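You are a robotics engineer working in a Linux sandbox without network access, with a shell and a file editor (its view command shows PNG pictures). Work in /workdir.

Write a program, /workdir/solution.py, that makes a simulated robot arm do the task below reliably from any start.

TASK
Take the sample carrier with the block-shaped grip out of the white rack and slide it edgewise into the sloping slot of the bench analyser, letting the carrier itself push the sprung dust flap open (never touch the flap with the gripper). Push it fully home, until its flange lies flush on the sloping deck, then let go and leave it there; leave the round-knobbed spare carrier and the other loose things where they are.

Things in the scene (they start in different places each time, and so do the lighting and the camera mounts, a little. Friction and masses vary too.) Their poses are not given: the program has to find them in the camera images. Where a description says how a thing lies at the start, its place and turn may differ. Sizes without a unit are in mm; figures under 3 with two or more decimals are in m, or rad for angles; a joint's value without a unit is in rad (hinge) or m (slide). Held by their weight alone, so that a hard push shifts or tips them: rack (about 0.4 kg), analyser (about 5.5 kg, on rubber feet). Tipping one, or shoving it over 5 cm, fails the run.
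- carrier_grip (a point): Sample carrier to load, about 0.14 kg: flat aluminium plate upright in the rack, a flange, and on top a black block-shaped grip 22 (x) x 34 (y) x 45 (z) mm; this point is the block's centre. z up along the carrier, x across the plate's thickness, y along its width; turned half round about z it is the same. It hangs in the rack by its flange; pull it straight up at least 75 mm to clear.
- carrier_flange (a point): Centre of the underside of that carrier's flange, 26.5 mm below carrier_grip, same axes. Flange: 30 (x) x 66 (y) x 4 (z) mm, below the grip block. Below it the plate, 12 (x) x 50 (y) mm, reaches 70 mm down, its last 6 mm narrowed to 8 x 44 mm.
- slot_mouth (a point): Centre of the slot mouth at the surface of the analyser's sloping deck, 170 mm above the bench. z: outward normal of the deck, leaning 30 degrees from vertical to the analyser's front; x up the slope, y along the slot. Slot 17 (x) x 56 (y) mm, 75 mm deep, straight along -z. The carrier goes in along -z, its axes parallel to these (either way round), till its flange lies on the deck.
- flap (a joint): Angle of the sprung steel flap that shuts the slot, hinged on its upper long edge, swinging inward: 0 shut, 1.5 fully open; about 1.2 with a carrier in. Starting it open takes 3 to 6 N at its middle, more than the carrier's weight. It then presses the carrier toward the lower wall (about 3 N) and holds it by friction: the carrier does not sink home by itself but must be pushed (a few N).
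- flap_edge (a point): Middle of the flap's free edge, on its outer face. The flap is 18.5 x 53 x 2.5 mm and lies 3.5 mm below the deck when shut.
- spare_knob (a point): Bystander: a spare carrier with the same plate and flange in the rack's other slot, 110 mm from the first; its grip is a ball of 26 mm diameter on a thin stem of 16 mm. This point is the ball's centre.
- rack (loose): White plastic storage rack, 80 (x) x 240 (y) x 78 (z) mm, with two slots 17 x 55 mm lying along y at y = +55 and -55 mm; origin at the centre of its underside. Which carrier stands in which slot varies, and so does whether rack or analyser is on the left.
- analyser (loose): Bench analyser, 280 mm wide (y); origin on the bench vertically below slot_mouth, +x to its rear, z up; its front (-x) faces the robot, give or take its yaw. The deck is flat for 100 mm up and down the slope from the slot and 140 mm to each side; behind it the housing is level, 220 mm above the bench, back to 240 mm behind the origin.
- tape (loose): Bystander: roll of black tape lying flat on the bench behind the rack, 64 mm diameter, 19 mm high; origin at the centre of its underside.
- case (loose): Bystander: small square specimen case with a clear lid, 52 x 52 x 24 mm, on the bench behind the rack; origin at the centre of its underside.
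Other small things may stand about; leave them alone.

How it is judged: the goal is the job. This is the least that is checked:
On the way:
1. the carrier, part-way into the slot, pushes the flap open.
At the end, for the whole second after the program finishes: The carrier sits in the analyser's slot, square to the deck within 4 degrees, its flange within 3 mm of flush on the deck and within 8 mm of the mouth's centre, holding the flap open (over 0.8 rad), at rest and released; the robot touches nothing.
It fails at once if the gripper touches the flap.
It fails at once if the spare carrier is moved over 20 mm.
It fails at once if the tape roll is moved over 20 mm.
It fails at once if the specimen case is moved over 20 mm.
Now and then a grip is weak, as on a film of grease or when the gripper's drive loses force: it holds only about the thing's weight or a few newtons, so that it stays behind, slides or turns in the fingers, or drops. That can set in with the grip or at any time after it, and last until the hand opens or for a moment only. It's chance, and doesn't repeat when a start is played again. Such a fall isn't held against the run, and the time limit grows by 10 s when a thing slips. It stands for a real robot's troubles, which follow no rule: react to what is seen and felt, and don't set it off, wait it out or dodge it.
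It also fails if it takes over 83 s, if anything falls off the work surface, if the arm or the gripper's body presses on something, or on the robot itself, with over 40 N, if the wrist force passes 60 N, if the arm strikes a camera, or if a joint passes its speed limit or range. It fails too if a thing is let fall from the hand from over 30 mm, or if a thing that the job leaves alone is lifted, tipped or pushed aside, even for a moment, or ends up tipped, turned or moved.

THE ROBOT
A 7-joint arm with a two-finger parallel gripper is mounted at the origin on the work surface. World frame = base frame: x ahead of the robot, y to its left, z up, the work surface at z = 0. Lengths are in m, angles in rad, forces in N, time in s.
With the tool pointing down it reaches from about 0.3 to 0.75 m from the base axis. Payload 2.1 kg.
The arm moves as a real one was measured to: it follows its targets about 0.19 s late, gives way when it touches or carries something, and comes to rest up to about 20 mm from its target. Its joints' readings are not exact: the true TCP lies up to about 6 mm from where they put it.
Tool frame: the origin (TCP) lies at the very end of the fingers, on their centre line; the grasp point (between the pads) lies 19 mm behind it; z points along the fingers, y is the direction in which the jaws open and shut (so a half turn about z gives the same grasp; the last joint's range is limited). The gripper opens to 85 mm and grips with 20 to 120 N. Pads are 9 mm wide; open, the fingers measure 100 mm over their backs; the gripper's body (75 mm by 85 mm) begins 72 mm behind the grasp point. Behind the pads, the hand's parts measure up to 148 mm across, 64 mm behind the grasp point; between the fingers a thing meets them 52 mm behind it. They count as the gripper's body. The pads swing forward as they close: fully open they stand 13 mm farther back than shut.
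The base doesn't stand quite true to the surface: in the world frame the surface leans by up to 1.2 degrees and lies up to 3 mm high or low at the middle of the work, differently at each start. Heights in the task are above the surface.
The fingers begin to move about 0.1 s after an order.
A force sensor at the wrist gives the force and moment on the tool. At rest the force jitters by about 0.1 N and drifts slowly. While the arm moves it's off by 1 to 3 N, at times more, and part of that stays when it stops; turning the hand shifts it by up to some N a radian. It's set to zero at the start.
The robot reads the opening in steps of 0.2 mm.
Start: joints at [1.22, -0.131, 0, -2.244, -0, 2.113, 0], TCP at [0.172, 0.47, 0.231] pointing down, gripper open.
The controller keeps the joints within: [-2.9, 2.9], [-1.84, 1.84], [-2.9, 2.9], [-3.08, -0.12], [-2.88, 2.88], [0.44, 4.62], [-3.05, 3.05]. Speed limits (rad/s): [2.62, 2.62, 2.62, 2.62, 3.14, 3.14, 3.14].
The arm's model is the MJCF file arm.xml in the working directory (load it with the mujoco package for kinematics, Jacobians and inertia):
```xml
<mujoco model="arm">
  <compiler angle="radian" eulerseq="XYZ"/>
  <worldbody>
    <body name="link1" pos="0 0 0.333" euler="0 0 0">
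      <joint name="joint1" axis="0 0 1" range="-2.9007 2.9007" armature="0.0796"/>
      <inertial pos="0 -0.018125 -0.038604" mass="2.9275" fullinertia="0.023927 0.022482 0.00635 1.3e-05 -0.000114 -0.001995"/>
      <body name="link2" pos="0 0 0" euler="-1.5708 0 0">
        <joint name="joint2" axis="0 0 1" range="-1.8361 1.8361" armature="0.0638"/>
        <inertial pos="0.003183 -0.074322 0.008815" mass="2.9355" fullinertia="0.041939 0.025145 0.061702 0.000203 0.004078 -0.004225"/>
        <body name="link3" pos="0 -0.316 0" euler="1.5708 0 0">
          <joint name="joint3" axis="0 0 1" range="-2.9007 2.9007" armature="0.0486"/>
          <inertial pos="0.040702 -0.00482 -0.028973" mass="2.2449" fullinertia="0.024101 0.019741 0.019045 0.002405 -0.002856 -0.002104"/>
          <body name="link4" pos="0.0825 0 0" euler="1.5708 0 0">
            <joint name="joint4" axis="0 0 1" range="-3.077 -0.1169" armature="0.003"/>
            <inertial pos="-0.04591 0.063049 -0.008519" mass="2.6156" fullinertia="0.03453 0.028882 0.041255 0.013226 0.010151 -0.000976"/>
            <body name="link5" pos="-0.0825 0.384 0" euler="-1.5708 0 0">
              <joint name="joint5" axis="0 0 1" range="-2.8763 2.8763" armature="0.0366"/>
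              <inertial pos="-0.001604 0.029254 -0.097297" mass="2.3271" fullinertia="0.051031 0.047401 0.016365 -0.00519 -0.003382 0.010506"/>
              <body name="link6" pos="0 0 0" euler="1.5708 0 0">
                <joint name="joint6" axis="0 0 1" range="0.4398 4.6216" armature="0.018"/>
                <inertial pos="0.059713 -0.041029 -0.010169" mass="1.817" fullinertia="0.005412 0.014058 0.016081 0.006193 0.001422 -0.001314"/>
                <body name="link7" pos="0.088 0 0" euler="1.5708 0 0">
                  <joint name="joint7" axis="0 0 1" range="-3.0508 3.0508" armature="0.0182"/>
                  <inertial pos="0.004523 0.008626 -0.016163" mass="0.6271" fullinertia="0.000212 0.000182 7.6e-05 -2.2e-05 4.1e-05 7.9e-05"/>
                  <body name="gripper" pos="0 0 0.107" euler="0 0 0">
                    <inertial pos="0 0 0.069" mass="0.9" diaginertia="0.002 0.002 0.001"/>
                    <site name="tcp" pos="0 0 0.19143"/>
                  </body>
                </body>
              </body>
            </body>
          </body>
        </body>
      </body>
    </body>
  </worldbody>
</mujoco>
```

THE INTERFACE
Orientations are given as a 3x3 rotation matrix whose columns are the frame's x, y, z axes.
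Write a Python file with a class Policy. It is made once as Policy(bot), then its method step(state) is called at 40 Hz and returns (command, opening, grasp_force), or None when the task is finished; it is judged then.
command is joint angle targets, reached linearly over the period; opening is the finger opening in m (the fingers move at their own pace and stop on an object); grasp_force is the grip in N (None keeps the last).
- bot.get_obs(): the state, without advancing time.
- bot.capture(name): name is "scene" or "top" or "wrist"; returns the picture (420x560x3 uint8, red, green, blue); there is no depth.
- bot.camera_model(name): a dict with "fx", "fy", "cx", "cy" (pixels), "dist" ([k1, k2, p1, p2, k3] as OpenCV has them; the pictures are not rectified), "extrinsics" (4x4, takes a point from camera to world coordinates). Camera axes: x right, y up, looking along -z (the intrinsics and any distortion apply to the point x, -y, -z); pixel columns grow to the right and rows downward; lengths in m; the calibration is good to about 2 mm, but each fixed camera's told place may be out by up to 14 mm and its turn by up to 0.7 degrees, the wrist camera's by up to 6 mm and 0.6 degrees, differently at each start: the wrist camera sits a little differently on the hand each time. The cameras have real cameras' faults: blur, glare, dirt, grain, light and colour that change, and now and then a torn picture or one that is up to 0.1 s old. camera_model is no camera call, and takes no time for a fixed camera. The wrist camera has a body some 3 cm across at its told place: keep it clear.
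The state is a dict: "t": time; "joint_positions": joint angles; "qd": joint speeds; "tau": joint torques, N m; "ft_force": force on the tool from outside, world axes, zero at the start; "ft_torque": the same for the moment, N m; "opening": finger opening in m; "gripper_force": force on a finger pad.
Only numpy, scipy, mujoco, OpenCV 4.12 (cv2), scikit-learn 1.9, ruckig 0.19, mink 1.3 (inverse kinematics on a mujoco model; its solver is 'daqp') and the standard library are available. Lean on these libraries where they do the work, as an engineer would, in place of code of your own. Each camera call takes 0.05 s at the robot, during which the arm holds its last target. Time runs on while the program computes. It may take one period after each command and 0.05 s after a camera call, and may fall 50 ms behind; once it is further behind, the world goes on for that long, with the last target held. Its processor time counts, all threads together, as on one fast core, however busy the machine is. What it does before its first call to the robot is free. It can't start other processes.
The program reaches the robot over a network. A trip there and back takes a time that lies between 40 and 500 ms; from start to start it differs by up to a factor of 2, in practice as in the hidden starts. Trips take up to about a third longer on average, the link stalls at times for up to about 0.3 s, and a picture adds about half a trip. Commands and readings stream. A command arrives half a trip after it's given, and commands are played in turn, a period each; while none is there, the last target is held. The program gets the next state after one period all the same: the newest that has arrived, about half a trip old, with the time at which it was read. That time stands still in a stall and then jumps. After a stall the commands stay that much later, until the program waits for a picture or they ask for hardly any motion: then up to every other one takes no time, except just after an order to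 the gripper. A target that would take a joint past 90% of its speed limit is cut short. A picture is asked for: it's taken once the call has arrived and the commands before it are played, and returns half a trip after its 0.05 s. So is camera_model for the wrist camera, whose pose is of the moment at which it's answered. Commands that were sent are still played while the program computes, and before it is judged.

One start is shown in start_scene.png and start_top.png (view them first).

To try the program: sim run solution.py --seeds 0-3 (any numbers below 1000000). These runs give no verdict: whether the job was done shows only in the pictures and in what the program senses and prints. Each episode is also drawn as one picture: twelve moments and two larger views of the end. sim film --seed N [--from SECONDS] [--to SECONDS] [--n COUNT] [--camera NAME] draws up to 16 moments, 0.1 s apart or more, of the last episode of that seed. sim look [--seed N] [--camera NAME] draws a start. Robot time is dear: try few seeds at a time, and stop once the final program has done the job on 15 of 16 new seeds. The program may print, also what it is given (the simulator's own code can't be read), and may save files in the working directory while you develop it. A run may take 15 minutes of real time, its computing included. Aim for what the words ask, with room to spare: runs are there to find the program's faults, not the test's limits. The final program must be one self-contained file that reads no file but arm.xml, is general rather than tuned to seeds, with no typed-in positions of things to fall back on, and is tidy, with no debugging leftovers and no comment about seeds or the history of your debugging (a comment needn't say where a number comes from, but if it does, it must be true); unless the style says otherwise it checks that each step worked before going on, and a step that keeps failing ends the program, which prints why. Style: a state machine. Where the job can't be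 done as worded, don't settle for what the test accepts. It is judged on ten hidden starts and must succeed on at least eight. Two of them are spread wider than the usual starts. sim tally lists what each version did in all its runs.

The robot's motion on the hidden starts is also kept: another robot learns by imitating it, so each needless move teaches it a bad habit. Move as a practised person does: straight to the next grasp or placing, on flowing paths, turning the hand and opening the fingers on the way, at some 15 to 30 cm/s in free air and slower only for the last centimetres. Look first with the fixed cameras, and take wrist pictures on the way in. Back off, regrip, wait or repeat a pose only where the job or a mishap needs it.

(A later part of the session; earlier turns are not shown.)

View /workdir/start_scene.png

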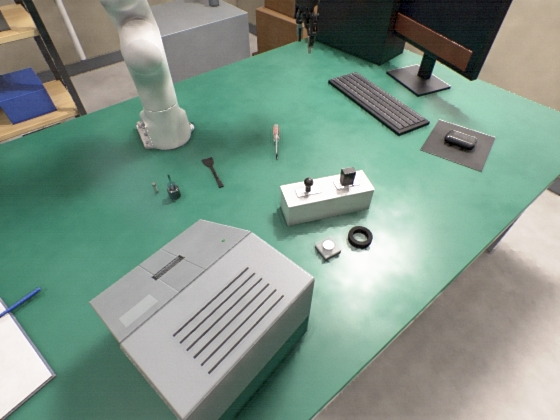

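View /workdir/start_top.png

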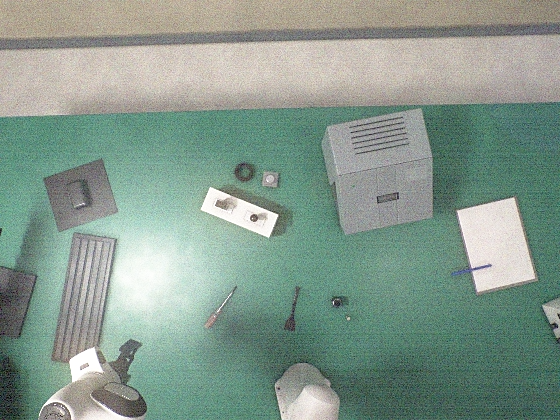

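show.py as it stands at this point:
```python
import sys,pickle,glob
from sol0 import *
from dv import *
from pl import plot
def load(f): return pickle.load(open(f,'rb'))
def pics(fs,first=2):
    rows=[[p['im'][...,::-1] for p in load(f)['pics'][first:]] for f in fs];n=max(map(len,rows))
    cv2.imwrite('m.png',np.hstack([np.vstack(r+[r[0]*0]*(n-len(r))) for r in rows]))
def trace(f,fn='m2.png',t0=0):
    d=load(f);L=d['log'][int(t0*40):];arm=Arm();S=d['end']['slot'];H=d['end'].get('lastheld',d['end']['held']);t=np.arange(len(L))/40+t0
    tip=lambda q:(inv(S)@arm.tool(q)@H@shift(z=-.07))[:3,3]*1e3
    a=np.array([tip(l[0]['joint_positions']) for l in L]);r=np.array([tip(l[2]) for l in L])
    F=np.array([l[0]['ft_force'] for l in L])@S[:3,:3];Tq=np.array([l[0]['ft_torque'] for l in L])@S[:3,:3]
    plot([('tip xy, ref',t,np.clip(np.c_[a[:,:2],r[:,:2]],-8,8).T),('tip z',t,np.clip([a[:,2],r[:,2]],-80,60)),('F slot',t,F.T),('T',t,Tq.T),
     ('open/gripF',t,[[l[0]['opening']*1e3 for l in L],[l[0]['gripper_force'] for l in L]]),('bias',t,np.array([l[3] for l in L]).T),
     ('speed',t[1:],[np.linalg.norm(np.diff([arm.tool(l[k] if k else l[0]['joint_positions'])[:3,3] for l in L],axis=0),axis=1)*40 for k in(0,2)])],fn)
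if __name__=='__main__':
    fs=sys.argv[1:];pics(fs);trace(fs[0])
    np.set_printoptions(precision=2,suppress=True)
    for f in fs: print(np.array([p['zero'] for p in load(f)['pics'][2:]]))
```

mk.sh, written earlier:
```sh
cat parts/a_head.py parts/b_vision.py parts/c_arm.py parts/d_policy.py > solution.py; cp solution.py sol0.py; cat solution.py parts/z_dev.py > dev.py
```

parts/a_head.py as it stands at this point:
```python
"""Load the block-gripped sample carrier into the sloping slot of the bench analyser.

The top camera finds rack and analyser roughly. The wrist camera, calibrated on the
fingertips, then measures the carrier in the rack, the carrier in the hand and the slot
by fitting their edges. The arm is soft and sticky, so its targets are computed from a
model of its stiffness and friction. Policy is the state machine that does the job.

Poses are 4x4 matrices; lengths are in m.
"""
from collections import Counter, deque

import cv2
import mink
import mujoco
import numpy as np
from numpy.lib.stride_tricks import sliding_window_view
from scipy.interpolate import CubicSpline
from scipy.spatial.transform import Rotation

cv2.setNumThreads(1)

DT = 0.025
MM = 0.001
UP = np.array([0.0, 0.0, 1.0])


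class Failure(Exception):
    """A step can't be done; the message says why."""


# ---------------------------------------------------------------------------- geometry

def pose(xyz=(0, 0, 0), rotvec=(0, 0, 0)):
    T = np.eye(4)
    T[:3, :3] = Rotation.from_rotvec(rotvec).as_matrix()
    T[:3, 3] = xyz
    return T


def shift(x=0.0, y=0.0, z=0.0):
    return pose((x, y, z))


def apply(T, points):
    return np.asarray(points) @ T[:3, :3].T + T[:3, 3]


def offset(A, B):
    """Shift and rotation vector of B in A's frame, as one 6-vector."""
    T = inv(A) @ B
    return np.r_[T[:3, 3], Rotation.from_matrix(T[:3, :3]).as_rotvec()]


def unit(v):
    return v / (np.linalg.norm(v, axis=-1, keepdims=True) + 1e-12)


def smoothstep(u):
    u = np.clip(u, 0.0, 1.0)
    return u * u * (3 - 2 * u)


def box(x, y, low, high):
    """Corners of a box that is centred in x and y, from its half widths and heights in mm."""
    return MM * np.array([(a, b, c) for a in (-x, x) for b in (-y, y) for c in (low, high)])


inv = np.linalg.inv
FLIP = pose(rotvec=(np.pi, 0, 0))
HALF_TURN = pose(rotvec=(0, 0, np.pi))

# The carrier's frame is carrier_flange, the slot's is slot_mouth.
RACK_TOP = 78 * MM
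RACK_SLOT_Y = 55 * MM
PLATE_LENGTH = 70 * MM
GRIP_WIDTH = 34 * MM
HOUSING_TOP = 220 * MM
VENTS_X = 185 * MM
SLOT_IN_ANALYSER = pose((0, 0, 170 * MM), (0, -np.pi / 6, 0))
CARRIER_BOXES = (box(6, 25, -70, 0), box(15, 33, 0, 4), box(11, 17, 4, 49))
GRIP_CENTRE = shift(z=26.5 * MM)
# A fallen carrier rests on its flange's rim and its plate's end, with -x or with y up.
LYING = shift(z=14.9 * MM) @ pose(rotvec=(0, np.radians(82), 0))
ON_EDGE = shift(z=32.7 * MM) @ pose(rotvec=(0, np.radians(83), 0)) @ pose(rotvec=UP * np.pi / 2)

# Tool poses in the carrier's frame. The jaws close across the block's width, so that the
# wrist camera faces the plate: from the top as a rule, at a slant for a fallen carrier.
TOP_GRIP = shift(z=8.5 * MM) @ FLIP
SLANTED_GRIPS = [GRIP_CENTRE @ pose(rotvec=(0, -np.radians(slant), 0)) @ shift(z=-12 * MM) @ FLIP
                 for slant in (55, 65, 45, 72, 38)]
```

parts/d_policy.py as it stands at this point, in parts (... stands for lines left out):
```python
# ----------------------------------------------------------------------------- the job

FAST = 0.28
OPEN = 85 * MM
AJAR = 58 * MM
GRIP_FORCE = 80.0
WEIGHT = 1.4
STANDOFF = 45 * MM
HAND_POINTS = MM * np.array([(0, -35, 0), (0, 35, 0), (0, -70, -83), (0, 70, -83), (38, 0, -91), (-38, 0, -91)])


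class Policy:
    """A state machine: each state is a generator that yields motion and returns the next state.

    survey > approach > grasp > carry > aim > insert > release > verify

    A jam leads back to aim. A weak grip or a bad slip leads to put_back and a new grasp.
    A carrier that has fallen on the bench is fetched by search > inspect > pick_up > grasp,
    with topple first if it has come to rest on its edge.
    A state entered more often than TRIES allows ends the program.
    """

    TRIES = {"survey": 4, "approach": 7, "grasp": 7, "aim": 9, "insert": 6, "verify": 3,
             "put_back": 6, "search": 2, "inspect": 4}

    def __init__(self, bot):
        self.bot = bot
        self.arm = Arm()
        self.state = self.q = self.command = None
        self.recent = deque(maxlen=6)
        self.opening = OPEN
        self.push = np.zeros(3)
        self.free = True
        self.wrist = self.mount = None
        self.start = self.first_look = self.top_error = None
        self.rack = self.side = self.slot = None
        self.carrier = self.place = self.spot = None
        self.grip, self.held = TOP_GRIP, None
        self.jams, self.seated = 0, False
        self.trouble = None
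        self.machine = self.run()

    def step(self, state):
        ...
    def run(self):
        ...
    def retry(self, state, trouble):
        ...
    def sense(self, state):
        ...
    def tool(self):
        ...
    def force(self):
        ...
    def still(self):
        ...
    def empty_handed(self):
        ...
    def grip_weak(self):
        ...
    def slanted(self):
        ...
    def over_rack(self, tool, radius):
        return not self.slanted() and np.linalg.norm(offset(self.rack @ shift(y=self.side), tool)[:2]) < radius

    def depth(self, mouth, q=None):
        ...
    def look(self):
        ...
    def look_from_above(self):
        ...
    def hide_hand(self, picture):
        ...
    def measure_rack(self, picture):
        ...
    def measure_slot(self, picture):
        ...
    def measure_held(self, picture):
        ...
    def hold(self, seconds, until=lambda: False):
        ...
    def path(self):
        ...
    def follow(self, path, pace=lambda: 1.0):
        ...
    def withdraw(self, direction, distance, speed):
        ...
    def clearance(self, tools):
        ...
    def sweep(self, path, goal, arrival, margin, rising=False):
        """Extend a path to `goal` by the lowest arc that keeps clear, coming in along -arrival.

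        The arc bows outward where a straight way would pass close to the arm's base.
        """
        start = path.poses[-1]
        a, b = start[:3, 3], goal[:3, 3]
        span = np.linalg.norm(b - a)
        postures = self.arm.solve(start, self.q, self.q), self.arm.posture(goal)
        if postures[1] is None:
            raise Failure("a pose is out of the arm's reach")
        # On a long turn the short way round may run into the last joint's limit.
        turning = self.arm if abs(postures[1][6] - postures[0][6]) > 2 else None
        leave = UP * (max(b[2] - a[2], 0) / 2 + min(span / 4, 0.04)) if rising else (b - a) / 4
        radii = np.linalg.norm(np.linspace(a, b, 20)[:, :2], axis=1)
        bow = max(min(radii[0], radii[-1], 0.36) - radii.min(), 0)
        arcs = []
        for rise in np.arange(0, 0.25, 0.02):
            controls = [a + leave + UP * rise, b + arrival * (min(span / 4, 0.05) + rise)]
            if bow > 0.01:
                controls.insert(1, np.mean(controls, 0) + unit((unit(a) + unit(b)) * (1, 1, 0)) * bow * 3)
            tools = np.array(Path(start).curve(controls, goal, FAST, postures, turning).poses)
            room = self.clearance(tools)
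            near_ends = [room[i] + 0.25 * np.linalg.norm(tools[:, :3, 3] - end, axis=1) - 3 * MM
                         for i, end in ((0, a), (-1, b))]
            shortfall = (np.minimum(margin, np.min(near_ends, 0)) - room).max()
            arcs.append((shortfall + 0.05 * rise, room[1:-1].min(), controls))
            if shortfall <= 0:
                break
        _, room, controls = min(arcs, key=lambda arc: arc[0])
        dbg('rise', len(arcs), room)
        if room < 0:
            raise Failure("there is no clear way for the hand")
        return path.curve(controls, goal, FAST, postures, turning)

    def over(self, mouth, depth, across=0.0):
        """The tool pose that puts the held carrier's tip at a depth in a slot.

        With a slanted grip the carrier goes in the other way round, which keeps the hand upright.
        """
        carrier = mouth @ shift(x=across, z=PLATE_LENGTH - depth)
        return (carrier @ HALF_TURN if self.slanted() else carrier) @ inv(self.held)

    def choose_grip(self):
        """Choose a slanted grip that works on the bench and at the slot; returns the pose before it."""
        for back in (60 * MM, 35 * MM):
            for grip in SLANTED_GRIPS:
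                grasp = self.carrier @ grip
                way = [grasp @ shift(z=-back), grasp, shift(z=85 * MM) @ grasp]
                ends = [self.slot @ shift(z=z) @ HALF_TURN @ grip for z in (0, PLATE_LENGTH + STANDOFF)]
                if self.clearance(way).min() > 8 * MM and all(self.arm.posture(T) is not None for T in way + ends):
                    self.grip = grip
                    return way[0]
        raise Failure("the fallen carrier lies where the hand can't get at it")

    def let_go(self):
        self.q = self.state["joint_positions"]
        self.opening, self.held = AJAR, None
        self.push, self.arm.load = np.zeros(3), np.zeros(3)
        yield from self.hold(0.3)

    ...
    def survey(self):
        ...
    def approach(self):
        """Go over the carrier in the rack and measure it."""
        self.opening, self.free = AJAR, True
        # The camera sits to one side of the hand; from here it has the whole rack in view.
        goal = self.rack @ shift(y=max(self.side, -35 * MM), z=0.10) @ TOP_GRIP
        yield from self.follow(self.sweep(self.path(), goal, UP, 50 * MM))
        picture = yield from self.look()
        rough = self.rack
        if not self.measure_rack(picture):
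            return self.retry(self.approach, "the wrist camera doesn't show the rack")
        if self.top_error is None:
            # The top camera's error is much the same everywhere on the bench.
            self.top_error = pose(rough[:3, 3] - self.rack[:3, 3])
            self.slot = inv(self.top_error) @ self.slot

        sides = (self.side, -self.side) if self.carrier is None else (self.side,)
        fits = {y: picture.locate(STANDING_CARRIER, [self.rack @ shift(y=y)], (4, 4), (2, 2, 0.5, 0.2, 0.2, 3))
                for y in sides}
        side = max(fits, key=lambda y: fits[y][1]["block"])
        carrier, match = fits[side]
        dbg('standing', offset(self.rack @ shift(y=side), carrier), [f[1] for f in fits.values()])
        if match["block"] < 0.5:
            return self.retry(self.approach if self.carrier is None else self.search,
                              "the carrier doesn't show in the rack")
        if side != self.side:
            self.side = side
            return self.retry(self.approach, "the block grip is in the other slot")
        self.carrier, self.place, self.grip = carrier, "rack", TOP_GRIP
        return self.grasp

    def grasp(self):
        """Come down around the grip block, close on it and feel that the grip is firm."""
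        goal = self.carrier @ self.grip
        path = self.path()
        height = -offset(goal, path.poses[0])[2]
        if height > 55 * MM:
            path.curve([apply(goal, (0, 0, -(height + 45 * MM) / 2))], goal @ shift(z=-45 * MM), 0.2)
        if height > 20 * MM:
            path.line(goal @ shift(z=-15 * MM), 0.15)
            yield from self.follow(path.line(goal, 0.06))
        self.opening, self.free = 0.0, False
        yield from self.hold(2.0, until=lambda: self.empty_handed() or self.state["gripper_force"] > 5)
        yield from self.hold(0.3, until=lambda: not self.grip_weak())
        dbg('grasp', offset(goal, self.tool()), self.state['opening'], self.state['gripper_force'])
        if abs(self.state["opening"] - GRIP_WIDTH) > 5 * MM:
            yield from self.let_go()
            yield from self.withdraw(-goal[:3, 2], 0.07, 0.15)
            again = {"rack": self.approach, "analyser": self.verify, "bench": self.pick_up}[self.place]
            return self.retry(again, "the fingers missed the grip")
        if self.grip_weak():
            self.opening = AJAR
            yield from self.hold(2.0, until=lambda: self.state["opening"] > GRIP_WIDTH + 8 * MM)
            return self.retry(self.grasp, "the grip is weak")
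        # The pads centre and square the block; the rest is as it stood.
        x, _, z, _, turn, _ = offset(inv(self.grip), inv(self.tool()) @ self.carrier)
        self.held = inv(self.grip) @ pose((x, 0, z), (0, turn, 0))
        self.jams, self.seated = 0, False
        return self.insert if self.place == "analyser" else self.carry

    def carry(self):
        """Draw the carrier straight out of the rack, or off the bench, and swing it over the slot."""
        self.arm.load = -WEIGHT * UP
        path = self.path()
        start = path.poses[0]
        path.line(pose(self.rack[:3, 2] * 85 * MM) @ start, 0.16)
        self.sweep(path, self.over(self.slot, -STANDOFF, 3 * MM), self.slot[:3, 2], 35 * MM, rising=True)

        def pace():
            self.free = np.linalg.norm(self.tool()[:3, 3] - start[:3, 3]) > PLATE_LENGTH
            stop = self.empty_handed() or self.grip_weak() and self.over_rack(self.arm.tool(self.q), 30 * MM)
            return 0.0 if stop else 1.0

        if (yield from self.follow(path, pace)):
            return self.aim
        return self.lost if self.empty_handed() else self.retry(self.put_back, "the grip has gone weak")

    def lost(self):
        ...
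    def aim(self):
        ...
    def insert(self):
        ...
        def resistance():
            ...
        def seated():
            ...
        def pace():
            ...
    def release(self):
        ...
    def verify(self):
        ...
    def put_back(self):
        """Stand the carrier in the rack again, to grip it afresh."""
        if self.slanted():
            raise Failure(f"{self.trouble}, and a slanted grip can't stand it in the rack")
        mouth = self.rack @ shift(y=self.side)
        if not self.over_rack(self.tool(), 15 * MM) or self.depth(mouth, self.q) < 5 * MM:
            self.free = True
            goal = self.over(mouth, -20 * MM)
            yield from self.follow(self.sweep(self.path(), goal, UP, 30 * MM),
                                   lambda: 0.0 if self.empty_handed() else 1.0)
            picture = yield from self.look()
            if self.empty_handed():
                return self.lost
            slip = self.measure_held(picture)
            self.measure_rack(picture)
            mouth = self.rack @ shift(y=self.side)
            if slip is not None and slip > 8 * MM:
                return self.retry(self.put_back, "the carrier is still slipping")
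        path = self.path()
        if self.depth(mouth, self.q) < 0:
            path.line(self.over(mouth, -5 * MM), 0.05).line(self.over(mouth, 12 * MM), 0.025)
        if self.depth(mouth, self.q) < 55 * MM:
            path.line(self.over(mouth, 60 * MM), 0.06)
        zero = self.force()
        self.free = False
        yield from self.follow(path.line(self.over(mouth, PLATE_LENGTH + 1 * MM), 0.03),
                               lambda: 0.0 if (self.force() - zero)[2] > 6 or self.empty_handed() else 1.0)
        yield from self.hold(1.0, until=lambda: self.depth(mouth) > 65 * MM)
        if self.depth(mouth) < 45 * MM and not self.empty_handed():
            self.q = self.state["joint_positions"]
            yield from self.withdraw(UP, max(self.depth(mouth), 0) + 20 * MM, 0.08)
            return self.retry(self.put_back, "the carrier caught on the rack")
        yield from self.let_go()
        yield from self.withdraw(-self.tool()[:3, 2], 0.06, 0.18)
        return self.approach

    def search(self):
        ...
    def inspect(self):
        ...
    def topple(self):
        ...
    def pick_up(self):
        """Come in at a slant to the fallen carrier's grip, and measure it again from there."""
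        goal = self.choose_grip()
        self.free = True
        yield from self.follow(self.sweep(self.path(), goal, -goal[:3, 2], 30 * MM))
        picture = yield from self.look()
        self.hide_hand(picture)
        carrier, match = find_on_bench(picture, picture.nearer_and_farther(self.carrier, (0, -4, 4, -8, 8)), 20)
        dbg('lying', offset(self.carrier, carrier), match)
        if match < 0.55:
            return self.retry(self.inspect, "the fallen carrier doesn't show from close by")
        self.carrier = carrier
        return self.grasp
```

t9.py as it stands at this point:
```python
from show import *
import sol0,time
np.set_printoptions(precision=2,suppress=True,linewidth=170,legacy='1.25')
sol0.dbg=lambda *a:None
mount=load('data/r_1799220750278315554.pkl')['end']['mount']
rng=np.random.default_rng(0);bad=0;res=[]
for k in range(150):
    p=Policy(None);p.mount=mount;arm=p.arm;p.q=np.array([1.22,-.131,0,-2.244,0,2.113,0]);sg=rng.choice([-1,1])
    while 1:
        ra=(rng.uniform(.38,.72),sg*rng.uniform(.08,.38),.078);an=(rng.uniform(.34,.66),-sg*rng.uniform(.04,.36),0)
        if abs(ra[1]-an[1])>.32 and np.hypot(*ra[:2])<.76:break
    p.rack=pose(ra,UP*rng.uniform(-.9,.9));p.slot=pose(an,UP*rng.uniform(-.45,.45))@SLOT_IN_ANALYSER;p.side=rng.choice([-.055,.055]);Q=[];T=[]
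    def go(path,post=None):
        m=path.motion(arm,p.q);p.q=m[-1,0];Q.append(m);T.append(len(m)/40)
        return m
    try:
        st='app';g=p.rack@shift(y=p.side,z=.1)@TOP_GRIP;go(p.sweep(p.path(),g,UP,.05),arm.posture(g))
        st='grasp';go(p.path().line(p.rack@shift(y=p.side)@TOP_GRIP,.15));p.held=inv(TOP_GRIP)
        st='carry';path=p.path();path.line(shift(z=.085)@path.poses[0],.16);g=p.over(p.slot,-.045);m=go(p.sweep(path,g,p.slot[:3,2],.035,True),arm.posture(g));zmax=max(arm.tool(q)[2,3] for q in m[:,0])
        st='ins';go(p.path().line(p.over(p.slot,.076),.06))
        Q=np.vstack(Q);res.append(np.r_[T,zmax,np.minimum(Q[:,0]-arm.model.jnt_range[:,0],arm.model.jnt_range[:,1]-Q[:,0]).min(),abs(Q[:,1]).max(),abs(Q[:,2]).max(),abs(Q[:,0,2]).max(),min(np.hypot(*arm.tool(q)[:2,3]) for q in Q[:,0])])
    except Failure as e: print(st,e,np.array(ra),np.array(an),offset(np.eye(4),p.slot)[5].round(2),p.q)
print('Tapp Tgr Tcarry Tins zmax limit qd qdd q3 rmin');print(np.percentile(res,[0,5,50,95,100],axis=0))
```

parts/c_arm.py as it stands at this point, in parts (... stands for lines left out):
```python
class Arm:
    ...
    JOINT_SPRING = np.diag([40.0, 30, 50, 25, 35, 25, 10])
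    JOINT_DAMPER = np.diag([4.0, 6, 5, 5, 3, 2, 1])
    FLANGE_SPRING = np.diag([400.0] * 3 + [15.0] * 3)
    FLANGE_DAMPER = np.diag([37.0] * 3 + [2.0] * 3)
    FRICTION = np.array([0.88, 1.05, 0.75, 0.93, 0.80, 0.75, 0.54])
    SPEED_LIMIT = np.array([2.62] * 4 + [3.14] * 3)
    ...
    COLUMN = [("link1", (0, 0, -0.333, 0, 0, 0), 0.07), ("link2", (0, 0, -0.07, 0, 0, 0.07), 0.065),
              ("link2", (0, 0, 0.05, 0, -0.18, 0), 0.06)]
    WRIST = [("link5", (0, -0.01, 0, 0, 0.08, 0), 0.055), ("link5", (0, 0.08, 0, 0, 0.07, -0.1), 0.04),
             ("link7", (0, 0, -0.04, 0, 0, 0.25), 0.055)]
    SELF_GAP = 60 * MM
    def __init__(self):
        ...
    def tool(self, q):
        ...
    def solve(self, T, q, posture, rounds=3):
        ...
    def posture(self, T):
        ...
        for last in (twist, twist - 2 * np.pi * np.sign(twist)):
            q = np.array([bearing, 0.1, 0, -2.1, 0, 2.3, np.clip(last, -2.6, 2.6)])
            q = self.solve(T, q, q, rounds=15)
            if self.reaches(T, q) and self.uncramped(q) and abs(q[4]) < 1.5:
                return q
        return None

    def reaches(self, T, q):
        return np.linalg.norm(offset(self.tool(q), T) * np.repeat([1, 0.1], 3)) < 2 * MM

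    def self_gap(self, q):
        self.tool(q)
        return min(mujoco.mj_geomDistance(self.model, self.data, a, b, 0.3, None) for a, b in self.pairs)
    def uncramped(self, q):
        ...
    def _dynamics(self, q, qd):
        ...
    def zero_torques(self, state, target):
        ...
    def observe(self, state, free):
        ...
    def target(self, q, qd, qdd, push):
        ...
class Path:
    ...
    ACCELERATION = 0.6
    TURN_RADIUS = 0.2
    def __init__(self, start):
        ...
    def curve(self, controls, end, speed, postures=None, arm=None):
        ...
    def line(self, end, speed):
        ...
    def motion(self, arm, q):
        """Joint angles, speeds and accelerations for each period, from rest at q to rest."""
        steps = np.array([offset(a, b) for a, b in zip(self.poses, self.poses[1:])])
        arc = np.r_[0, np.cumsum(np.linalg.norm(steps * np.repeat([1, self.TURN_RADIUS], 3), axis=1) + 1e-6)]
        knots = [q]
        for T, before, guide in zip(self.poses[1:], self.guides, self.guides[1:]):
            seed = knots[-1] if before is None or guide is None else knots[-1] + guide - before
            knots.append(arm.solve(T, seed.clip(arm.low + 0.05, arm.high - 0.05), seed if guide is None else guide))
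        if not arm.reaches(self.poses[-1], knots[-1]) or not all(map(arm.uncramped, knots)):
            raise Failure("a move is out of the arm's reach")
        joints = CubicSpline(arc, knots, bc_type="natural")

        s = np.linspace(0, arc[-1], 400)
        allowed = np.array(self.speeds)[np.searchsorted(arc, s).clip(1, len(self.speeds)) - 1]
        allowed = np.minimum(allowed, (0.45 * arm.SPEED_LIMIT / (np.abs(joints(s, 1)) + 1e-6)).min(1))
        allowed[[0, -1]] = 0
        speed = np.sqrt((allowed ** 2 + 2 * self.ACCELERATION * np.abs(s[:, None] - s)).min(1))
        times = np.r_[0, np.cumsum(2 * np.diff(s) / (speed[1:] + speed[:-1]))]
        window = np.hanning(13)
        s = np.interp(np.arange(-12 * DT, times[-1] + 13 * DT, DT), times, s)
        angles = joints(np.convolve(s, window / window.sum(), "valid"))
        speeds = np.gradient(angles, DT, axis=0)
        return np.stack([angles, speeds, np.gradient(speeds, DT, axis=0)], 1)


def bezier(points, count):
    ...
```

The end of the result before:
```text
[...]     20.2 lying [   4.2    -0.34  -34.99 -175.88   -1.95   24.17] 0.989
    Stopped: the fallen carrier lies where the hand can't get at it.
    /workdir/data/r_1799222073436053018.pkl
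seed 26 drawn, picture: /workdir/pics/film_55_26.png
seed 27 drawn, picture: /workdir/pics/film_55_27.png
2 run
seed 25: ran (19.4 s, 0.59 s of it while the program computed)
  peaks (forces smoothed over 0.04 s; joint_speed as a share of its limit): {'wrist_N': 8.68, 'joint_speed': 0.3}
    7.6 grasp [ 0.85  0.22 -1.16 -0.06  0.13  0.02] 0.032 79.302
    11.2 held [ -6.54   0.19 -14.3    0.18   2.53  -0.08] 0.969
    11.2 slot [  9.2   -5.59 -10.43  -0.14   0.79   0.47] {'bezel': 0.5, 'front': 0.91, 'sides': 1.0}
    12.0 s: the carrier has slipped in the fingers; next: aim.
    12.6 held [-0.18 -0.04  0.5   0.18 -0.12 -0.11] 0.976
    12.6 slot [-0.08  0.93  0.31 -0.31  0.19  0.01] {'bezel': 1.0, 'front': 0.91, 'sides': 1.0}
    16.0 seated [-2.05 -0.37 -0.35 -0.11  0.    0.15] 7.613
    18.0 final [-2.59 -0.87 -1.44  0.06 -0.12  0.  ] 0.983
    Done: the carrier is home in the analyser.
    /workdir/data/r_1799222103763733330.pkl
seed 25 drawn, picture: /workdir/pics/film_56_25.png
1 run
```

```bash
cd /workdir; python - <<'E'
def rep(a,b):
    global s
    assert s.count(a)==1,(s.count(a),a)
    s=s.replace(a,b)
s=open('parts/a_head.py').read()
a=s.index("# Tool poses in the carrier's frame")
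s=s[:a]+'''
def slanted_grip(degrees):
    return GRIP_CENTRE @ pose(rotvec=(0, -np.radians(degrees), 0)) @ shift(z=-12 * MM) @ FLIP


# Tool poses in the carrier's frame. The jaws close across the block's width, so that the wrist
# camera faces the plate. The leaning grip is for an analyser too near the arm for the top grip.
TOP_GRIP = shift(z=8.5 * MM) @ FLIP
LEANING_GRIP = slanted_grip(20)
BENCH_GRIPS = [slanted_grip(degrees) for degrees in (55, 65, 45, 72, 38)]

'''
open('parts/a_head.py','w').write(s)
s=open('parts/d_policy.py').read()
rep("SLANTED_GRIPS","BENCH_GRIPS")
rep("return not self.slanted() and np.linalg.norm(offset(self.rack @ shift(y=self.side), tool)[:2]) < radius",
    'return self.place == "rack" and np.linalg.norm(offset(self.rack @ shift(y=self.side), tool)[:2]) < radius')
rep("With a slanted grip the carrier goes in the other way round, which keeps the hand upright.","With a slanted grip it goes into the analyser the other way round, to keep the hand upright.")
rep("carrier @ HALF_TURN if self.slanted() else","carrier @ HALF_TURN if self.slanted() and mouth is self.slot else")
rep('''    def choose_grip(self):''','''    def can_load(self, grip):
        """Whether the arm can make the stroke into the analyser with this grip, with some reach to spare."""
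        slot = self.slot @ shift(x=-10 * MM) if grip is TOP_GRIP else self.slot @ HALF_TURN
        heights = (0, PLATE_LENGTH, PLATE_LENGTH + STANDOFF)
        return all(self.arm.posture(slot @ shift(z=z) @ grip) is not None for z in heights)

    def choose_grip(self):''')
rep('''                ends = [self.slot @ shift(z=z) @ HALF_TURN @ grip for z in (0, PLATE_LENGTH + STANDOFF)]
                if self.clearance(way).min() > 8 * MM and all(self.arm.posture(T) is not None for T in way + ends):''','''                reachable = all(self.arm.posture(T) is not None for T in way)
                if reachable and self.clearance(way).min() > 8 * MM and self.can_load(grip):''')
rep('''        self.carrier, self.place, self.grip = carrier, "rack", TOP_GRIP
''','''        self.carrier, self.place = carrier, "rack"
        self.grip = TOP_GRIP if self.can_load(TOP_GRIP) or not self.can_load(LEANING_GRIP) else LEANING_GRIP
''')
rep('''        if self.slanted():
            raise Failure(f"{self.trouble}, and a slanted grip can't stand it in the rack")''','''        if self.place != "rack":
            raise Failure(f"{self.trouble}, and this grip can't stand it in the rack")''')
open('parts/d_policy.py','w').write(s)
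E
sh mk.sh; python - <<'E'
s=open('t9.py').read()
s=s.replace("st='grasp';go(p.path().line(p.rack@shift(y=p.side)@TOP_GRIP,.15));p.held=inv(TOP_GRIP)","p.grip=TOP_GRIP if p.can_load(TOP_GRIP) or not p.can_load(LEANING_GRIP) else LEANING_GRIP;bad+=p.slanted();st='grasp';go(p.path().line(p.rack@shift(y=p.side)@p.grip,.15));p.held=inv(p.grip)")
open('t9.py','w').write(s+"print('leaning',bad)\n");open('t9b.py','w').write(s.replace("uniform(.34,.66),-sg*rng.uniform(.04,.36)","uniform(.34,.44),-sg*rng.uniform(.04,.22)").replace("range(150)","range(80)")+"print('leaning',bad)\n")
E
python t9.py; python t9b.py
cat dev.py - > dev2.py <<'E'
_P2=Policy
class Policy(_P2):
    def can_load(s,g): return g is not TOP_GRIP and super().can_load(g)
E
sim run dev2.py --seeds 3,4 | grep -v -e ' rise ' -e 'fingers \['
```

```text
app a pose is out of the arm's reach [0.67 0.35 0.08] [ 0.36 -0.04  0.  ] -0.09 [ 1.22 -0.13  0.   -2.24  0.    2.11  0.  ]
app a pose is out of the arm's reach [0.69 0.31 0.08] [ 0.5  -0.31  0.  ] 0.15 [ 1.22 -0.13  0.   -2.24  0.    2.11  0.  ]
Tapp Tgr Tcarry Tins zmax limit qd qdd q3 rmin
[[1.6  1.25 2.6  2.45 0.29 0.06 0.59 1.71 0.05 0.31]
 [2.18 1.25 2.93 2.45 0.29 0.15 0.7  2.36 0.07 0.34]
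 [3.59 1.25 3.49 2.45 0.31 0.41 1.04 3.51 0.21 0.39]
 [4.35 1.25 4.12 2.45 0.35 0.67 1.41 6.13 0.39 0.5 ]
 [4.5  1.38 4.95 2.45 0.45 0.83 1.42 9.42 0.57 0.5 ]]
leaning 6
app a pose is out of the arm's reach [ 0.68 -0.32  0.08] [0.41 0.21 0.  ] 0.22 [ 1.22 -0.13  0.   -2.24  0.    2.11  0.  ]
ins a move is out of the arm's reach [0.44 0.32 0.08] [ 0.34 -0.11  0.  ] -0.25 [ 1.07 -1.76 -0.71 -2.73 -0.97  1.18 -2.18]
Tapp Tgr Tcarry Tins zmax limit qd qdd q3 rmin
[[ 1.75  1.25  2.85  2.45  0.29  0.06  0.75  2.39  0.08  0.28]
 [ 2.17  1.25  3.02  2.45  0.3   0.06  0.79  2.74  0.11  0.3 ]
 [ 3.54  1.25  3.73  2.45  0.33  0.15  1.12  4.15  0.26  0.35]
 [ 4.43  1.38  4.78  2.45  0.37  0.34  1.41  7.16  0.4   0.4 ]
 [ 4.6   1.43  5.15  2.45  0.39  0.4   1.42 10.78  0.51  0.41]]
leaning 29
seed 3: ran (20.47 s, 0.43 s of it while the program computed)
  peaks (forces smoothed over 0.04 s; joint_speed as a share of its limit): {'wrist_N': 8.03, 'joint_speed': 0.47}
  printed:
    4.8 rack [ 2.38  8.93 -1.98  0.16 -1.29 -0.76] {'ends': 1.0, 'sides': 1.0}
    4.8 standing [ 0.02 -0.36 -0.13  0.05 -0.09  0.45] [{'block': 1.0, 'flange': 0.93}, {'block': 0.38, 'flange': 0.93}]
    7.1 grasp [ 1.95 -1.71 -0.37  0.13  0.12  0.  ] 0.032 79.479
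    12.0 held [ 0.32  0.44 -2.19  0.21  0.54  0.1 ] 0.679
    12.0 slot [-2.16  2.42 -2.73  0.29 -1.16  0.01] {'bezel': 1.0, 'front': 1.0, 'sides': 1.0}
    16.9 seated [  -1.47    0.59   -2.64    0.09    0.1  -179.89] 6.773
    19.0 final [ -2.53  -0.32  -0.66   0.1    0.09 179.03] 0.967
    Done: the carrier is home in the analyser.
    /workdir/data/r_1799222183821740329.pkl
seed 4: ran (10.06 s, 0.3 s of it while the program computed)
  peaks (forces smoothed over 0.04 s; joint_speed as a share of its limit): {'wrist_N': 2.99, 'joint_speed': 0.45}
  printed:
    6.2 rack [18.75 -7.48  7.57 -0.72 -0.36 -0.58] {'ends': 1.0, 'sides': 0.9}
    6.2 standing [ 0.45  0.76  0.11  0.02  0.01 -0.49] [{'block': 0.88, 'flange': 0.67}, {'block': 0.12, 'flange': 1.0}]
    8.4 grasp [ 1.68 -0.26 -0.52  0.05  0.03  0.02] 0.032 79.289
    Stopped: a move is out of the arm's reach.
    /workdir/data/r_1799222183710461505.pkl
seed 3 drawn, picture: /workdir/pics/film_58_3.png
seed 4 drawn, picture: /workdir/pics/film_58_4.png
2 run
```

```bash
cd /workdir; cat > t17.py <<'E'
from show import *
import sol0
sol0.dbg=lambda *a:print(a)
np.set_printoptions(precision=2,suppress=True,linewidth=170,legacy='1.25')
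d=load('data/r_1799222183710461505.pkl');e=d['end'];p=Policy(None);arm=p.arm
for k in('slot','rack','side','mount','carrier','held'):setattr(p,k,e[k])
p.grip=LEANING_GRIP;p.q=d['log'][-1][2];path=p.path();path.line(shift(z=.085)@path.poses[0],.16);p.sweep(path,p.over(p.slot,-.045,.003),p.slot[:3,2],.035,True)
k=p.q
for T,b,g in zip(path.poses[1:],path.guides,path.guides[1:]):
    seed=k if b is None or g is None else k+g-b;k=arm.solve(T,seed.clip(arm.low+.05,arm.high-.05),seed if g is None else g);print(k,g,round(arm.self_gap(k),3),np.linalg.norm(offset(arm.tool(k),T)).round(4))
E
python t17.py | awk 'NR%3==0 || NR>44'
```

```text
[-0.59  0.13  0.   -2.36  0.26  2.83 -0.49] None 0.259 0.0
[-0.59  0.06 -0.01 -2.35  0.21  2.75 -0.45] None 0.26 0.0
[-0.59 -0.02 -0.01 -2.32  0.17  2.64 -0.4 ] [-0.59  0.02 -0.01 -2.33  0.19  2.68 -0.43] 0.261 0.0
[-0.58 -0.13  0.04 -2.35  0.1   2.57 -0.2 ] [-0.56  0.02 -0.01 -2.31  0.18  2.67 -0.48] 0.254 0.0
[-0.57 -0.22  0.12 -2.38  0.06  2.51  0.09] [-0.5   0.03 -0.01 -2.28  0.16  2.63 -0.57] 0.246 0.0
[-0.59 -0.29  0.23 -2.4   0.03  2.45  0.44] [-0.41  0.04 -0.01 -2.24  0.13  2.58 -0.71] 0.241 0.0
[-0.6  -0.35  0.35 -2.39  0.03  2.37  0.83] [-0.31  0.06 -0.01 -2.18  0.1   2.52 -0.88] 0.241 0.0
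[-0.61 -0.37  0.46 -2.35  0.04  2.29  1.25] [-0.19  0.08 -0.01 -2.12  0.07  2.46 -1.07] 0.246 0.0
[-0.6  -0.37  0.55 -2.29  0.05  2.2   1.68] [-0.06  0.09 -0.   -2.05  0.03  2.38 -1.28] 0.255 0.0001
[-0.56 -0.34  0.61 -2.23  0.04  2.13  2.13] [ 0.07  0.11 -0.   -1.99 -0.    2.31 -1.48] 0.265 0.0001
[-0.42 -0.27  0.57 -2.15 -0.01  2.07  2.59] [ 0.2   0.13 -0.   -1.92 -0.04  2.24 -1.68] 0.274 0.0001
[-0.41 -0.22  0.66 -2.08 -0.01  2.04  2.99] [ 0.31  0.15 -0.   -1.86 -0.07  2.18 -1.87] 0.283 0.0001
[-1.3  -0.9   1.25 -1.95  0.79  1.74  2.79] [ 0.41  0.16 -0.   -1.81 -0.1   2.12 -2.03] 0.3 0.0001
[-1.4  -1.11  1.23 -1.84  1.01  1.58  2.99] [ 0.49  0.17 -0.   -1.77 -0.12  2.08 -2.15] 0.3 0.0001
[-1.68 -1.75  0.86 -1.7   1.64  1.02  2.99] [ 0.54  0.18 -0.   -1.75 -0.14  2.05 -2.24] 0.3 0.2125
[-1.4  -1.39  1.25 -1.69  1.23  1.42  2.99] [ 0.55  0.18 -0.   -1.74 -0.14  2.04 -2.25] 0.3 0.3797
[-1.61 -1.7   0.95 -1.69  1.63  1.11  2.99] [ 0.56  0.18 -0.   -1.74 -0.14  2.04 -2.26] 0.3 0.3039
[-1.38 -1.33  1.33 -1.69  1.23  1.52  2.99] [ 0.56  0.18 -0.   -1.74 -0.14  2.04 -2.27] 0.3 0.4284
```

```bash
cd /workdir; python - <<'E'
def rep(a,b):
    global s
    assert s.count(a)==1,(s.count(a),a)
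    s=s.replace(a,b)
s=open('parts/d_policy.py').read()
rep("        turning = self.arm if abs(postures[1][6] - postures[0][6]) > 2 else None","""        turn = max(abs(postures[1][6] - postures[0][6]), np.linalg.norm(offset(start, goal)[3:]))
        turning = self.arm if turn > 2 else None""")
open('parts/d_policy.py','w').write(s)
s=open('parts/c_arm.py').read()
rep("def reaches(self, T, q):","def reaches(self, T, q, within=2 * MM):");rep("3)) < 2 * MM","3)) < within")
rep("        if not arm.reaches(self.poses[-1], knots[-1]) or not all(map(arm.uncramped, knots)):","""        on_course = all(arm.reaches(T, q, 25 * MM) and arm.uncramped(q) for T, q in zip(self.poses[1:], knots[1:]))
        if not on_course or not arm.reaches(self.poses[-1], knots[-1]):""")
open('parts/c_arm.py','w').write(s)
E
sh mk.sh; python t9.py; python t9b.py; python t14.py | tail -1
cat dev.py - > dev2.py <<'E'
_P2=Policy
class Policy(_P2):
    def can_load(s,g): return g is not TOP_GRIP and super().can_load(g)
E
sim run dev2.py --seeds 4 | grep -v -e ' rise ' -e 'fingers \['
cat dev.py - > dev2.py <<'E'
_P2=Policy
class Policy(_P2):
    n=0
    def insert(s):
        s.n+=1
        if s.n==1: return s.retry(s.put_back,'forced')
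        return (yield from super().insert())
E
sim run dev2.py --seeds 23 | grep -v -e ' rise ' -e 'fingers \['; . ./inj.sh; inj 'd<0.25' 14 .04 7,21,27
```

```text
app a pose is out of the arm's reach [0.67 0.35 0.08] [ 0.36 -0.04  0.  ] -0.09 [ 1.22 -0.13  0.   -2.24  0.    2.11  0.  ]
app a pose is out of the arm's reach [0.69 0.31 0.08] [ 0.5  -0.31  0.  ] 0.15 [ 1.22 -0.13  0.   -2.24  0.    2.11  0.  ]
Tapp Tgr Tcarry Tins zmax limit qd qdd q3 rmin
[[1.6  1.25 2.6  2.45 0.29 0.06 0.59 1.71 0.05 0.31]
 [2.18 1.25 2.93 2.45 0.29 0.15 0.7  2.36 0.07 0.34]
 [3.59 1.25 3.49 2.45 0.31 0.41 1.04 3.51 0.21 0.39]
 [4.35 1.25 4.12 2.45 0.35 0.67 1.41 6.13 0.39 0.5 ]
 [4.5  1.38 4.95 2.45 0.45 0.83 1.42 9.42 0.57 0.5 ]]
leaning 6
app a pose is out of the arm's reach [ 0.68 -0.32  0.08] [0.41 0.21 0.  ] 0.22 [ 1.22 -0.13  0.   -2.24  0.    2.11  0.  ]
Tapp Tgr Tcarry Tins zmax limit qd qdd q3 rmin
[[ 1.75  1.25  2.85  2.45  0.29  0.06  0.75  2.39  0.08  0.28]
 [ 2.17  1.25  3.02  2.45  0.3   0.06  0.79  2.74  0.11  0.3 ]
 [ 3.48  1.25  3.73  2.45  0.33  0.15  1.11  4.26  0.25  0.35]
 [ 4.43  1.38  4.78  2.45  0.36  0.34  1.41  7.14  0.4   0.4 ]
 [ 4.6   1.43  5.15  2.45  0.39  0.4   1.42 10.78  0.51  0.41]]
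leaning 29
Counter({'ok': 77, "choose the fallen carrier lies where the hand can't get at it": 39, "park a move is out of the arm's reach": 4})
seed 4: ran (21.49 s, 0.41 s of it while the program computed)
  peaks (forces smoothed over 0.04 s; joint_speed as a share of its limit): {'wrist_N': 6.65, 'joint_speed': 0.45}
  printed:
    6.2 rack [18.75 -7.48  7.57 -0.72 -0.36 -0.58] {'ends': 1.0, 'sides': 0.9}
    6.2 standing [ 0.45  0.76  0.11  0.02  0.01 -0.49] [{'block': 0.88, 'flange': 0.67}, {'block': 0.12, 'flange': 1.0}]
    8.4 grasp [ 1.7  -0.22 -0.45  0.05  0.03  0.02] 0.032 79.29
    13.9 held [ 0.73 -0.48  0.31 -0.1   0.47 -0.05] 0.836
    13.9 slot [-2.2  11.34 -3.16 -0.52  0.66  1.17] {'bezel': 0.79, 'front': 1.0, 'sides': 1.0}
    18.1 seated [ -1.57  -0.18   2.27   0.03  -0.08 179.91] 6.621
    20.0 final [ -2.47  -0.99   0.86  -0.06  -0.03 179.83] 1.0
    Done: the carrier is home in the analyser.
    /workdir/data/r_1799222276021861073.pkl
seed 4 drawn, picture: /workdir/pics/film_59_4.png
1 run
seed 23: ran (36.64 s, 0.92 s of it while the program computed)
  peaks (forces smoothed over 0.04 s; joint_speed as a share of its limit): {'wrist_N': 7.82, 'joint_speed': 0.4}
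  printed:
    6.0 rack [ 5.64  2.42  7.22 -0.95 -0.98  0.43] {'ends': 0.94, 'sides': 0.92}
    6.0 standing [ 0.08  0.52 -0.15 -0.04  0.02  0.06] [{'block': 1.0, 'flange': 0.77}, {'block': 0.38, 'flange': 0.73}]
    8.2 grasp [ 0.57  0.41 -0.73 -0.06  0.13 -0.07] 0.032 79.238
    12.3 held [-1.12 -0.13 -6.97  0.15  1.32 -0.  ] 0.91
    12.3 slot [ 2.18  5.54 -4.76  0.24 -0.81  1.3 ] {'bezel': 1.0, 'front': 0.59, 'sides': 1.0}
    13.1 s: the carrier has slipped in the fingers; next: aim.
    13.9 held [-0.07 -0.12  0.08  0.04  0.   -0.01] 0.888
    13.9 slot [-1.88 -0.28  0.69  0.42 -0.64  0.16] {'bezel': 1.0, 'front': 0.65, 'sides': 1.0}
    13.9 s: forced; next: put_back.
    17.6 held [ 0.63  0.14 -0.98  0.09  0.26 -0.04] 0.925
    17.6 rack [-0.57  0.04 -0.09 -0.16 -0.38 -0.04] {'ends': 0.94, 'sides': 1.0}
    23.2 rack [0.21 0.38 0.13 0.1  0.01 0.04] {'ends': 0.94, 'sides': 0.98}
    23.2 standing [ 0.06 -1.29  0.01 -0.05  0.04 -0.49] [{'block': 1.0, 'flange': 0.73}]
    25.3 grasp [ 0.64  0.08 -1.41 -0.02  0.15  0.06] 0.032 79.264
    29.4 held [ 0.5  -0.35 -1.8   0.06  1.06  0.04] 0.777
    29.4 slot [ 1.67  0.18 -0.69 -0.48  0.36 -0.19] {'bezel': 1.0, 'front': 0.56, 'sides': 1.0}
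    33.1 seated [-4.18 -0.68  0.32 -0.14  0.2  -0.03] 7.19
    35.1 final [-2.66  0.43 -1.36  0.01 -0.01  0.03] 0.833
    Done: the carrier is home in the analyser.
    /workdir/data/r_1799222306609220190.pkl
seed 23 drawn, picture: /workdir/pics/film_60_23.png
1 run
seed 7: ran (19.72 s, 0.75 s of it while the program computed)
  peaks (forces smoothed over 0.04 s; joint_speed as a share of its limit): {'wrist_N': 5.04, 'joint_speed': 0.31}
    6.3 grasp [ 0.86 -0.34 -0.97  0.09  0.11  0.04] 0.032 81.877
    9.9 s: the carrier slipped out of the fingers; next: search.
    13.9 fallen 191.052
    17.9 lying [   2.81    4.25  -22.29 -170.39    1.49   23.59] 0.989
    Stopped: the fallen carrier lies where the hand can't get at it.
    /workdir/data/r_1799222360452102421.pkl
seed 21: ran (19.35 s, 0.71 s of it while the program computed)
  peaks (forces smoothed over 0.04 s; joint_speed as a share of its limit): {'wrist_N': 5.68, 'joint_speed': 0.33}
    7.5 grasp [ 0.84  0.54 -1.08 -0.03  0.12 -0.16] 0.032 81.609
    10.8 s: the carrier slipped out of the fingers; next: search.
    13.3 fallen 189.693
    17.5 lying [ -2.36  -7.12 -20.49 168.99   0.91 -22.43] 0.989
    Stopped: the fallen carrier lies where the hand can't get at it.
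    /workdir/data/r_1799222360458806270.pkl
seed 27: ran (21.03 s, 0.72 s of it while the program computed)
  peaks (forces smoothed over 0.04 s; joint_speed as a share of its limit): {'wrist_N': 4.63, 'joint_speed': 0.31}
    6.8 grasp [ 0.85 -0.73 -1.48  0.19  0.04 -0.08] 0.032 79.308
    10.5 s: the carrier slipped out of the fingers; next: search.
    14.5 fallen 199.314
    19.2 lying [   4.43   -1.1   -36.56 -173.36    1.     23.81] 0.937
    Stopped: the fallen carrier lies where the hand can't get at it.
    /workdir/data/r_1799222360428975962.pkl
seed 7 drawn, picture: /workdir/pics/film_63_7.png
seed 21 drawn, picture: /workdir/pics/film_63_21.png
seed 27 drawn, picture: /workdir/pics/film_63_27.png
3 run
```

```bash
cd /workdir; python - <<'E'
def rep(a,b):
    global s
    assert s.count(a)==1,(s.count(a),a)
    s=s.replace(a,b)
s=open('parts/a_head.py').read()
rep("45, 72, 38)]\n","45, 72, 38)]\nTURNING_GRIP = slanted_grip(82)\n")
rep("for the top grip.\n","for the top grip.\n# The turning grip comes straight down on a fallen carrier; it can't reach the slot.\n")
open('parts/a_head.py','w').write(s)
s=open('parts/d_policy.py').read()
a=s.index("    def choose_grip(");b=s.index("    def let_go(")
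s=s[:a]+'''    def can_fetch(self, grasp, back):
        """Whether the hand can come in to a grasp on the bench from `back` away, and lift."""
        way = [grasp @ shift(z=-back), grasp, shift(z=LIFT) @ grasp]
        return self.clearance(way).min() > 8 * MM and all(self.arm.posture(T) is not None for T in way)

    def bench_grip(self, carrier):
        """A grip on a fallen carrier that also works at the slot, and how far back to start; or None."""
        return next(((grip, back) for back in (60 * MM, 35 * MM) for grip in BENCH_GRIPS
                     if self.can_fetch(carrier @ grip, back) and self.can_load(grip)), None)

    def better_spot(self):
        """The fallen carrier's spot, turned about its middle so that it can be gripped for loading."""
        for turn in np.radians((90, -90, 135, -135, 180, 45, -45)):
            spot = self.spot @ shift(x=-10 * MM) @ pose(rotvec=UP * turn) @ shift(x=10 * MM)
            if (clutter(self.first_look, self.top_error @ spot) < 0.03
                    and self.can_fetch(spot @ LYING @ TURNING_GRIP, 60 * MM) and self.bench_grip(spot @ LYING)):
                return spot
        raise Failure("the fallen carrier lies where the hand can't get at it")

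'''+s[b:]
rep('''        """Come in at a slant to the fallen carrier's grip, and measure it again from there."""
        goal = self.choose_grip()
''','''        """Come in to the fallen carrier's grip block, and measure it again from there."""
        self.grip, back = self.bench_grip(self.carrier) or (TURNING_GRIP, 60 * MM)
        if self.grip is TURNING_GRIP:
            self.new_spot = self.better_spot()
        goal = self.carrier @ self.grip @ shift(z=-back)
''')
rep('''        return self.insert if self.place == "analyser" else self.carry''','''        if self.grip is TURNING_GRIP:
            return self.turn_round
        return self.insert if self.place == "analyser" else self.carry''')
s+='''
    def turn_round(self):
        """Lift the fallen carrier, turn it and lay it down again."""
        goal = shift(z=2 * MM) @ self.new_spot @ LYING @ inv(self.held)
        path = self.path()
        path.line(shift(z=LIFT) @ path.poses[0], 0.16)
        self.sweep(path, shift(z=LIFT) @ goal, UP, 20 * MM).line(shift(z=15 * MM) @ goal, 0.16).line(goal, 0.04)
        if not (yield from self.follow(path, lambda: 0.0 if self.empty_handed() else 1.0)):
            return self.lost
        self.opening, self.held, self.spot = AJAR, None, self.new_spot
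        yield from self.hold(0.3)
        return self.inspect
'''
rep("self.place = self.spot = None","self.place = self.spot = self.new_spot = None")
rep("with topple first if it has come to rest on its edge.","with topple first if it stands on its edge, and turn_round if it points the wrong way.")
rep("self.rack[:3, 2] * 85 * MM","self.rack[:3, 2] * LIFT");rep("STANDOFF = 45 * MM\n","LIFT = 85 * MM\nSTANDOFF = 45 * MM\n")
rep('"inspect": 4','"inspect": 5')
open('parts/d_policy.py','w').write(s)
E
sh mk.sh; . ./inj.sh; inj 'd<0.25' 14 .04 7,21,27;  inj 'd<0.14' 14 .04 26
```

```text
seed 7: ran (35.14 s, 1.16 s of it while the program computed)
  peaks (forces smoothed over 0.04 s; joint_speed as a share of its limit): {'wrist_N': 5.52, 'joint_speed': 0.48}
    6.3 grasp [ 0.98 -0.06 -0.96  0.1   0.13  0.04] 0.032 81.877
    9.9 s: the carrier slipped out of the fingers; next: search.
    13.9 fallen 206.541
    17.2 lying [  3.58  -9.   -14.98 165.02   2.52 -23.76] 0.977
    20.5 lying [ 6.75 -4.59 -2.01 -0.61  0.58  0.63] 0.951
    22.3 grasp [ 0.56 -1.84 -0.94  0.15 -0.03 -0.1 ] 0.031 79.775
    27.0 held [-3.12 -0.82 -0.48 -0.25 -0.8   0.08] 0.754
    27.0 slot [ -7.87 -10.22  -7.72   0.37  -0.19   0.4 ] {'bezel': 1.0, 'front': 1.0, 'sides': 0.64}
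    27.9 s: the carrier has slipped in the fingers; next: aim.
    28.5 held [-0.06 -0.01  0.02 -0.12  0.04  0.06] 0.78
    28.5 slot [-0.28  1.06 -0.09  0.14  0.11  0.07] {'bezel': 1.0, 'front': 1.0, 'sides': 0.67}
    31.8 seated [ -0.11   0.5   -0.16  -0.62   0.22 179.75] 6.646
    33.7 final [ -2.52  -0.78   0.33  -0.08   0.04 179.83] 0.967
    Done: the carrier is home in the analyser.
    /workdir/data/r_1799222419034743969.pkl
seed 21: ran (19.27 s, 0.74 s of it while the program computed)
  peaks (forces smoothed over 0.04 s; joint_speed as a share of its limit): {'wrist_N': 5.65, 'joint_speed': 0.33}
    7.6 grasp [ 1.    0.72 -1.75 -0.06  0.16 -0.11] 0.032 79.281
    10.9 s: the carrier slipped out of the fingers; next: search.
    13.4 fallen 184.811
    17.4 lying [ -5.07   7.53 -12.8   -0.1    0.63   0.69] 1.0
    Stopped: the fallen carrier lies where the hand can't get at it.
    /workdir/data/r_1799222419026963729.pkl
seed 27: ran (46.23 s, 1.48 s of it while the program computed)
  peaks (forces smoothed over 0.04 s; joint_speed as a share of its limit): {'wrist_N': 7.64, 'joint_speed': 0.47}
    6.8 grasp [ 0.93 -0.67 -1.36  0.19  0.04 -0.08] 0.032 79.306
    10.5 s: the carrier slipped out of the fingers; next: search.
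    14.5 fallen 202.747
    19.3 lying [ 1.68  0.9  -7.82 -1.18 -0.06 -0.01] 0.838
    23.2 lying [ 4.87 -1.53 -2.38 -0.55  0.12 -0.68] 0.955
    25.1 grasp [-1.56 -0.31 -0.46 -0.01 -0.03 -0.03] 0.032 56.847
    31.1 lying [ 3.24 -0.78  2.34 -2.09 -0.22 -0.04] 1.0
    34.3 lying [ 7.6  -1.41 -3.88 -0.45  0.87  0.14] 0.972
    36.1 grasp [ 0.18 -0.81 -0.59  0.12  0.04 -0.08] 0.032 79.221
    40.1 held [-0.58 -0.4  -0.65  0.06 -0.29  0.1 ] 0.866
    40.1 slot [-4.37  5.09 -3.18 -0.76 -1.11 -0.82] {'bezel': 1.0, 'front': 1.0, 'sides': 0.79}
    44.3 seated [ -3.21   0.4   -1.53  -0.03   0.24 179.71] 6.965
    Stopped: a move is out of the arm's reach.
    /workdir/data/r_1799222419016859560.pkl
seed 7 drawn, picture: /workdir/pics/film_66_7.png
seed 21 drawn, picture: /workdir/pics/film_66_21.png
seed 27 drawn, picture: /workdir/pics/film_66_27.png
3 run
seed 26: ran (20.07 s, 0.73 s of it while the program computed)
  peaks (forces smoothed over 0.04 s; joint_speed as a share of its limit): {'wrist_N': 5.13, 'joint_speed': 0.35}
    7.8 grasp [ 1.03  0.15 -1.47 -0.    0.19 -0.04] 0.032 79.25
    11.4 s: the carrier slipped out of the fingers; next: search.
    14.3 fallen 205.113
    18.1 lying [ 0.29  1.41 -0.69 -8.68  0.42  2.58] 0.953
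    Stopped: the fallen carrier lies where the hand can't get at it.
    /workdir/data/r_1799222483930144891.pkl
seed 26 drawn, picture: /workdir/pics/film_67_26.png
1 run
```

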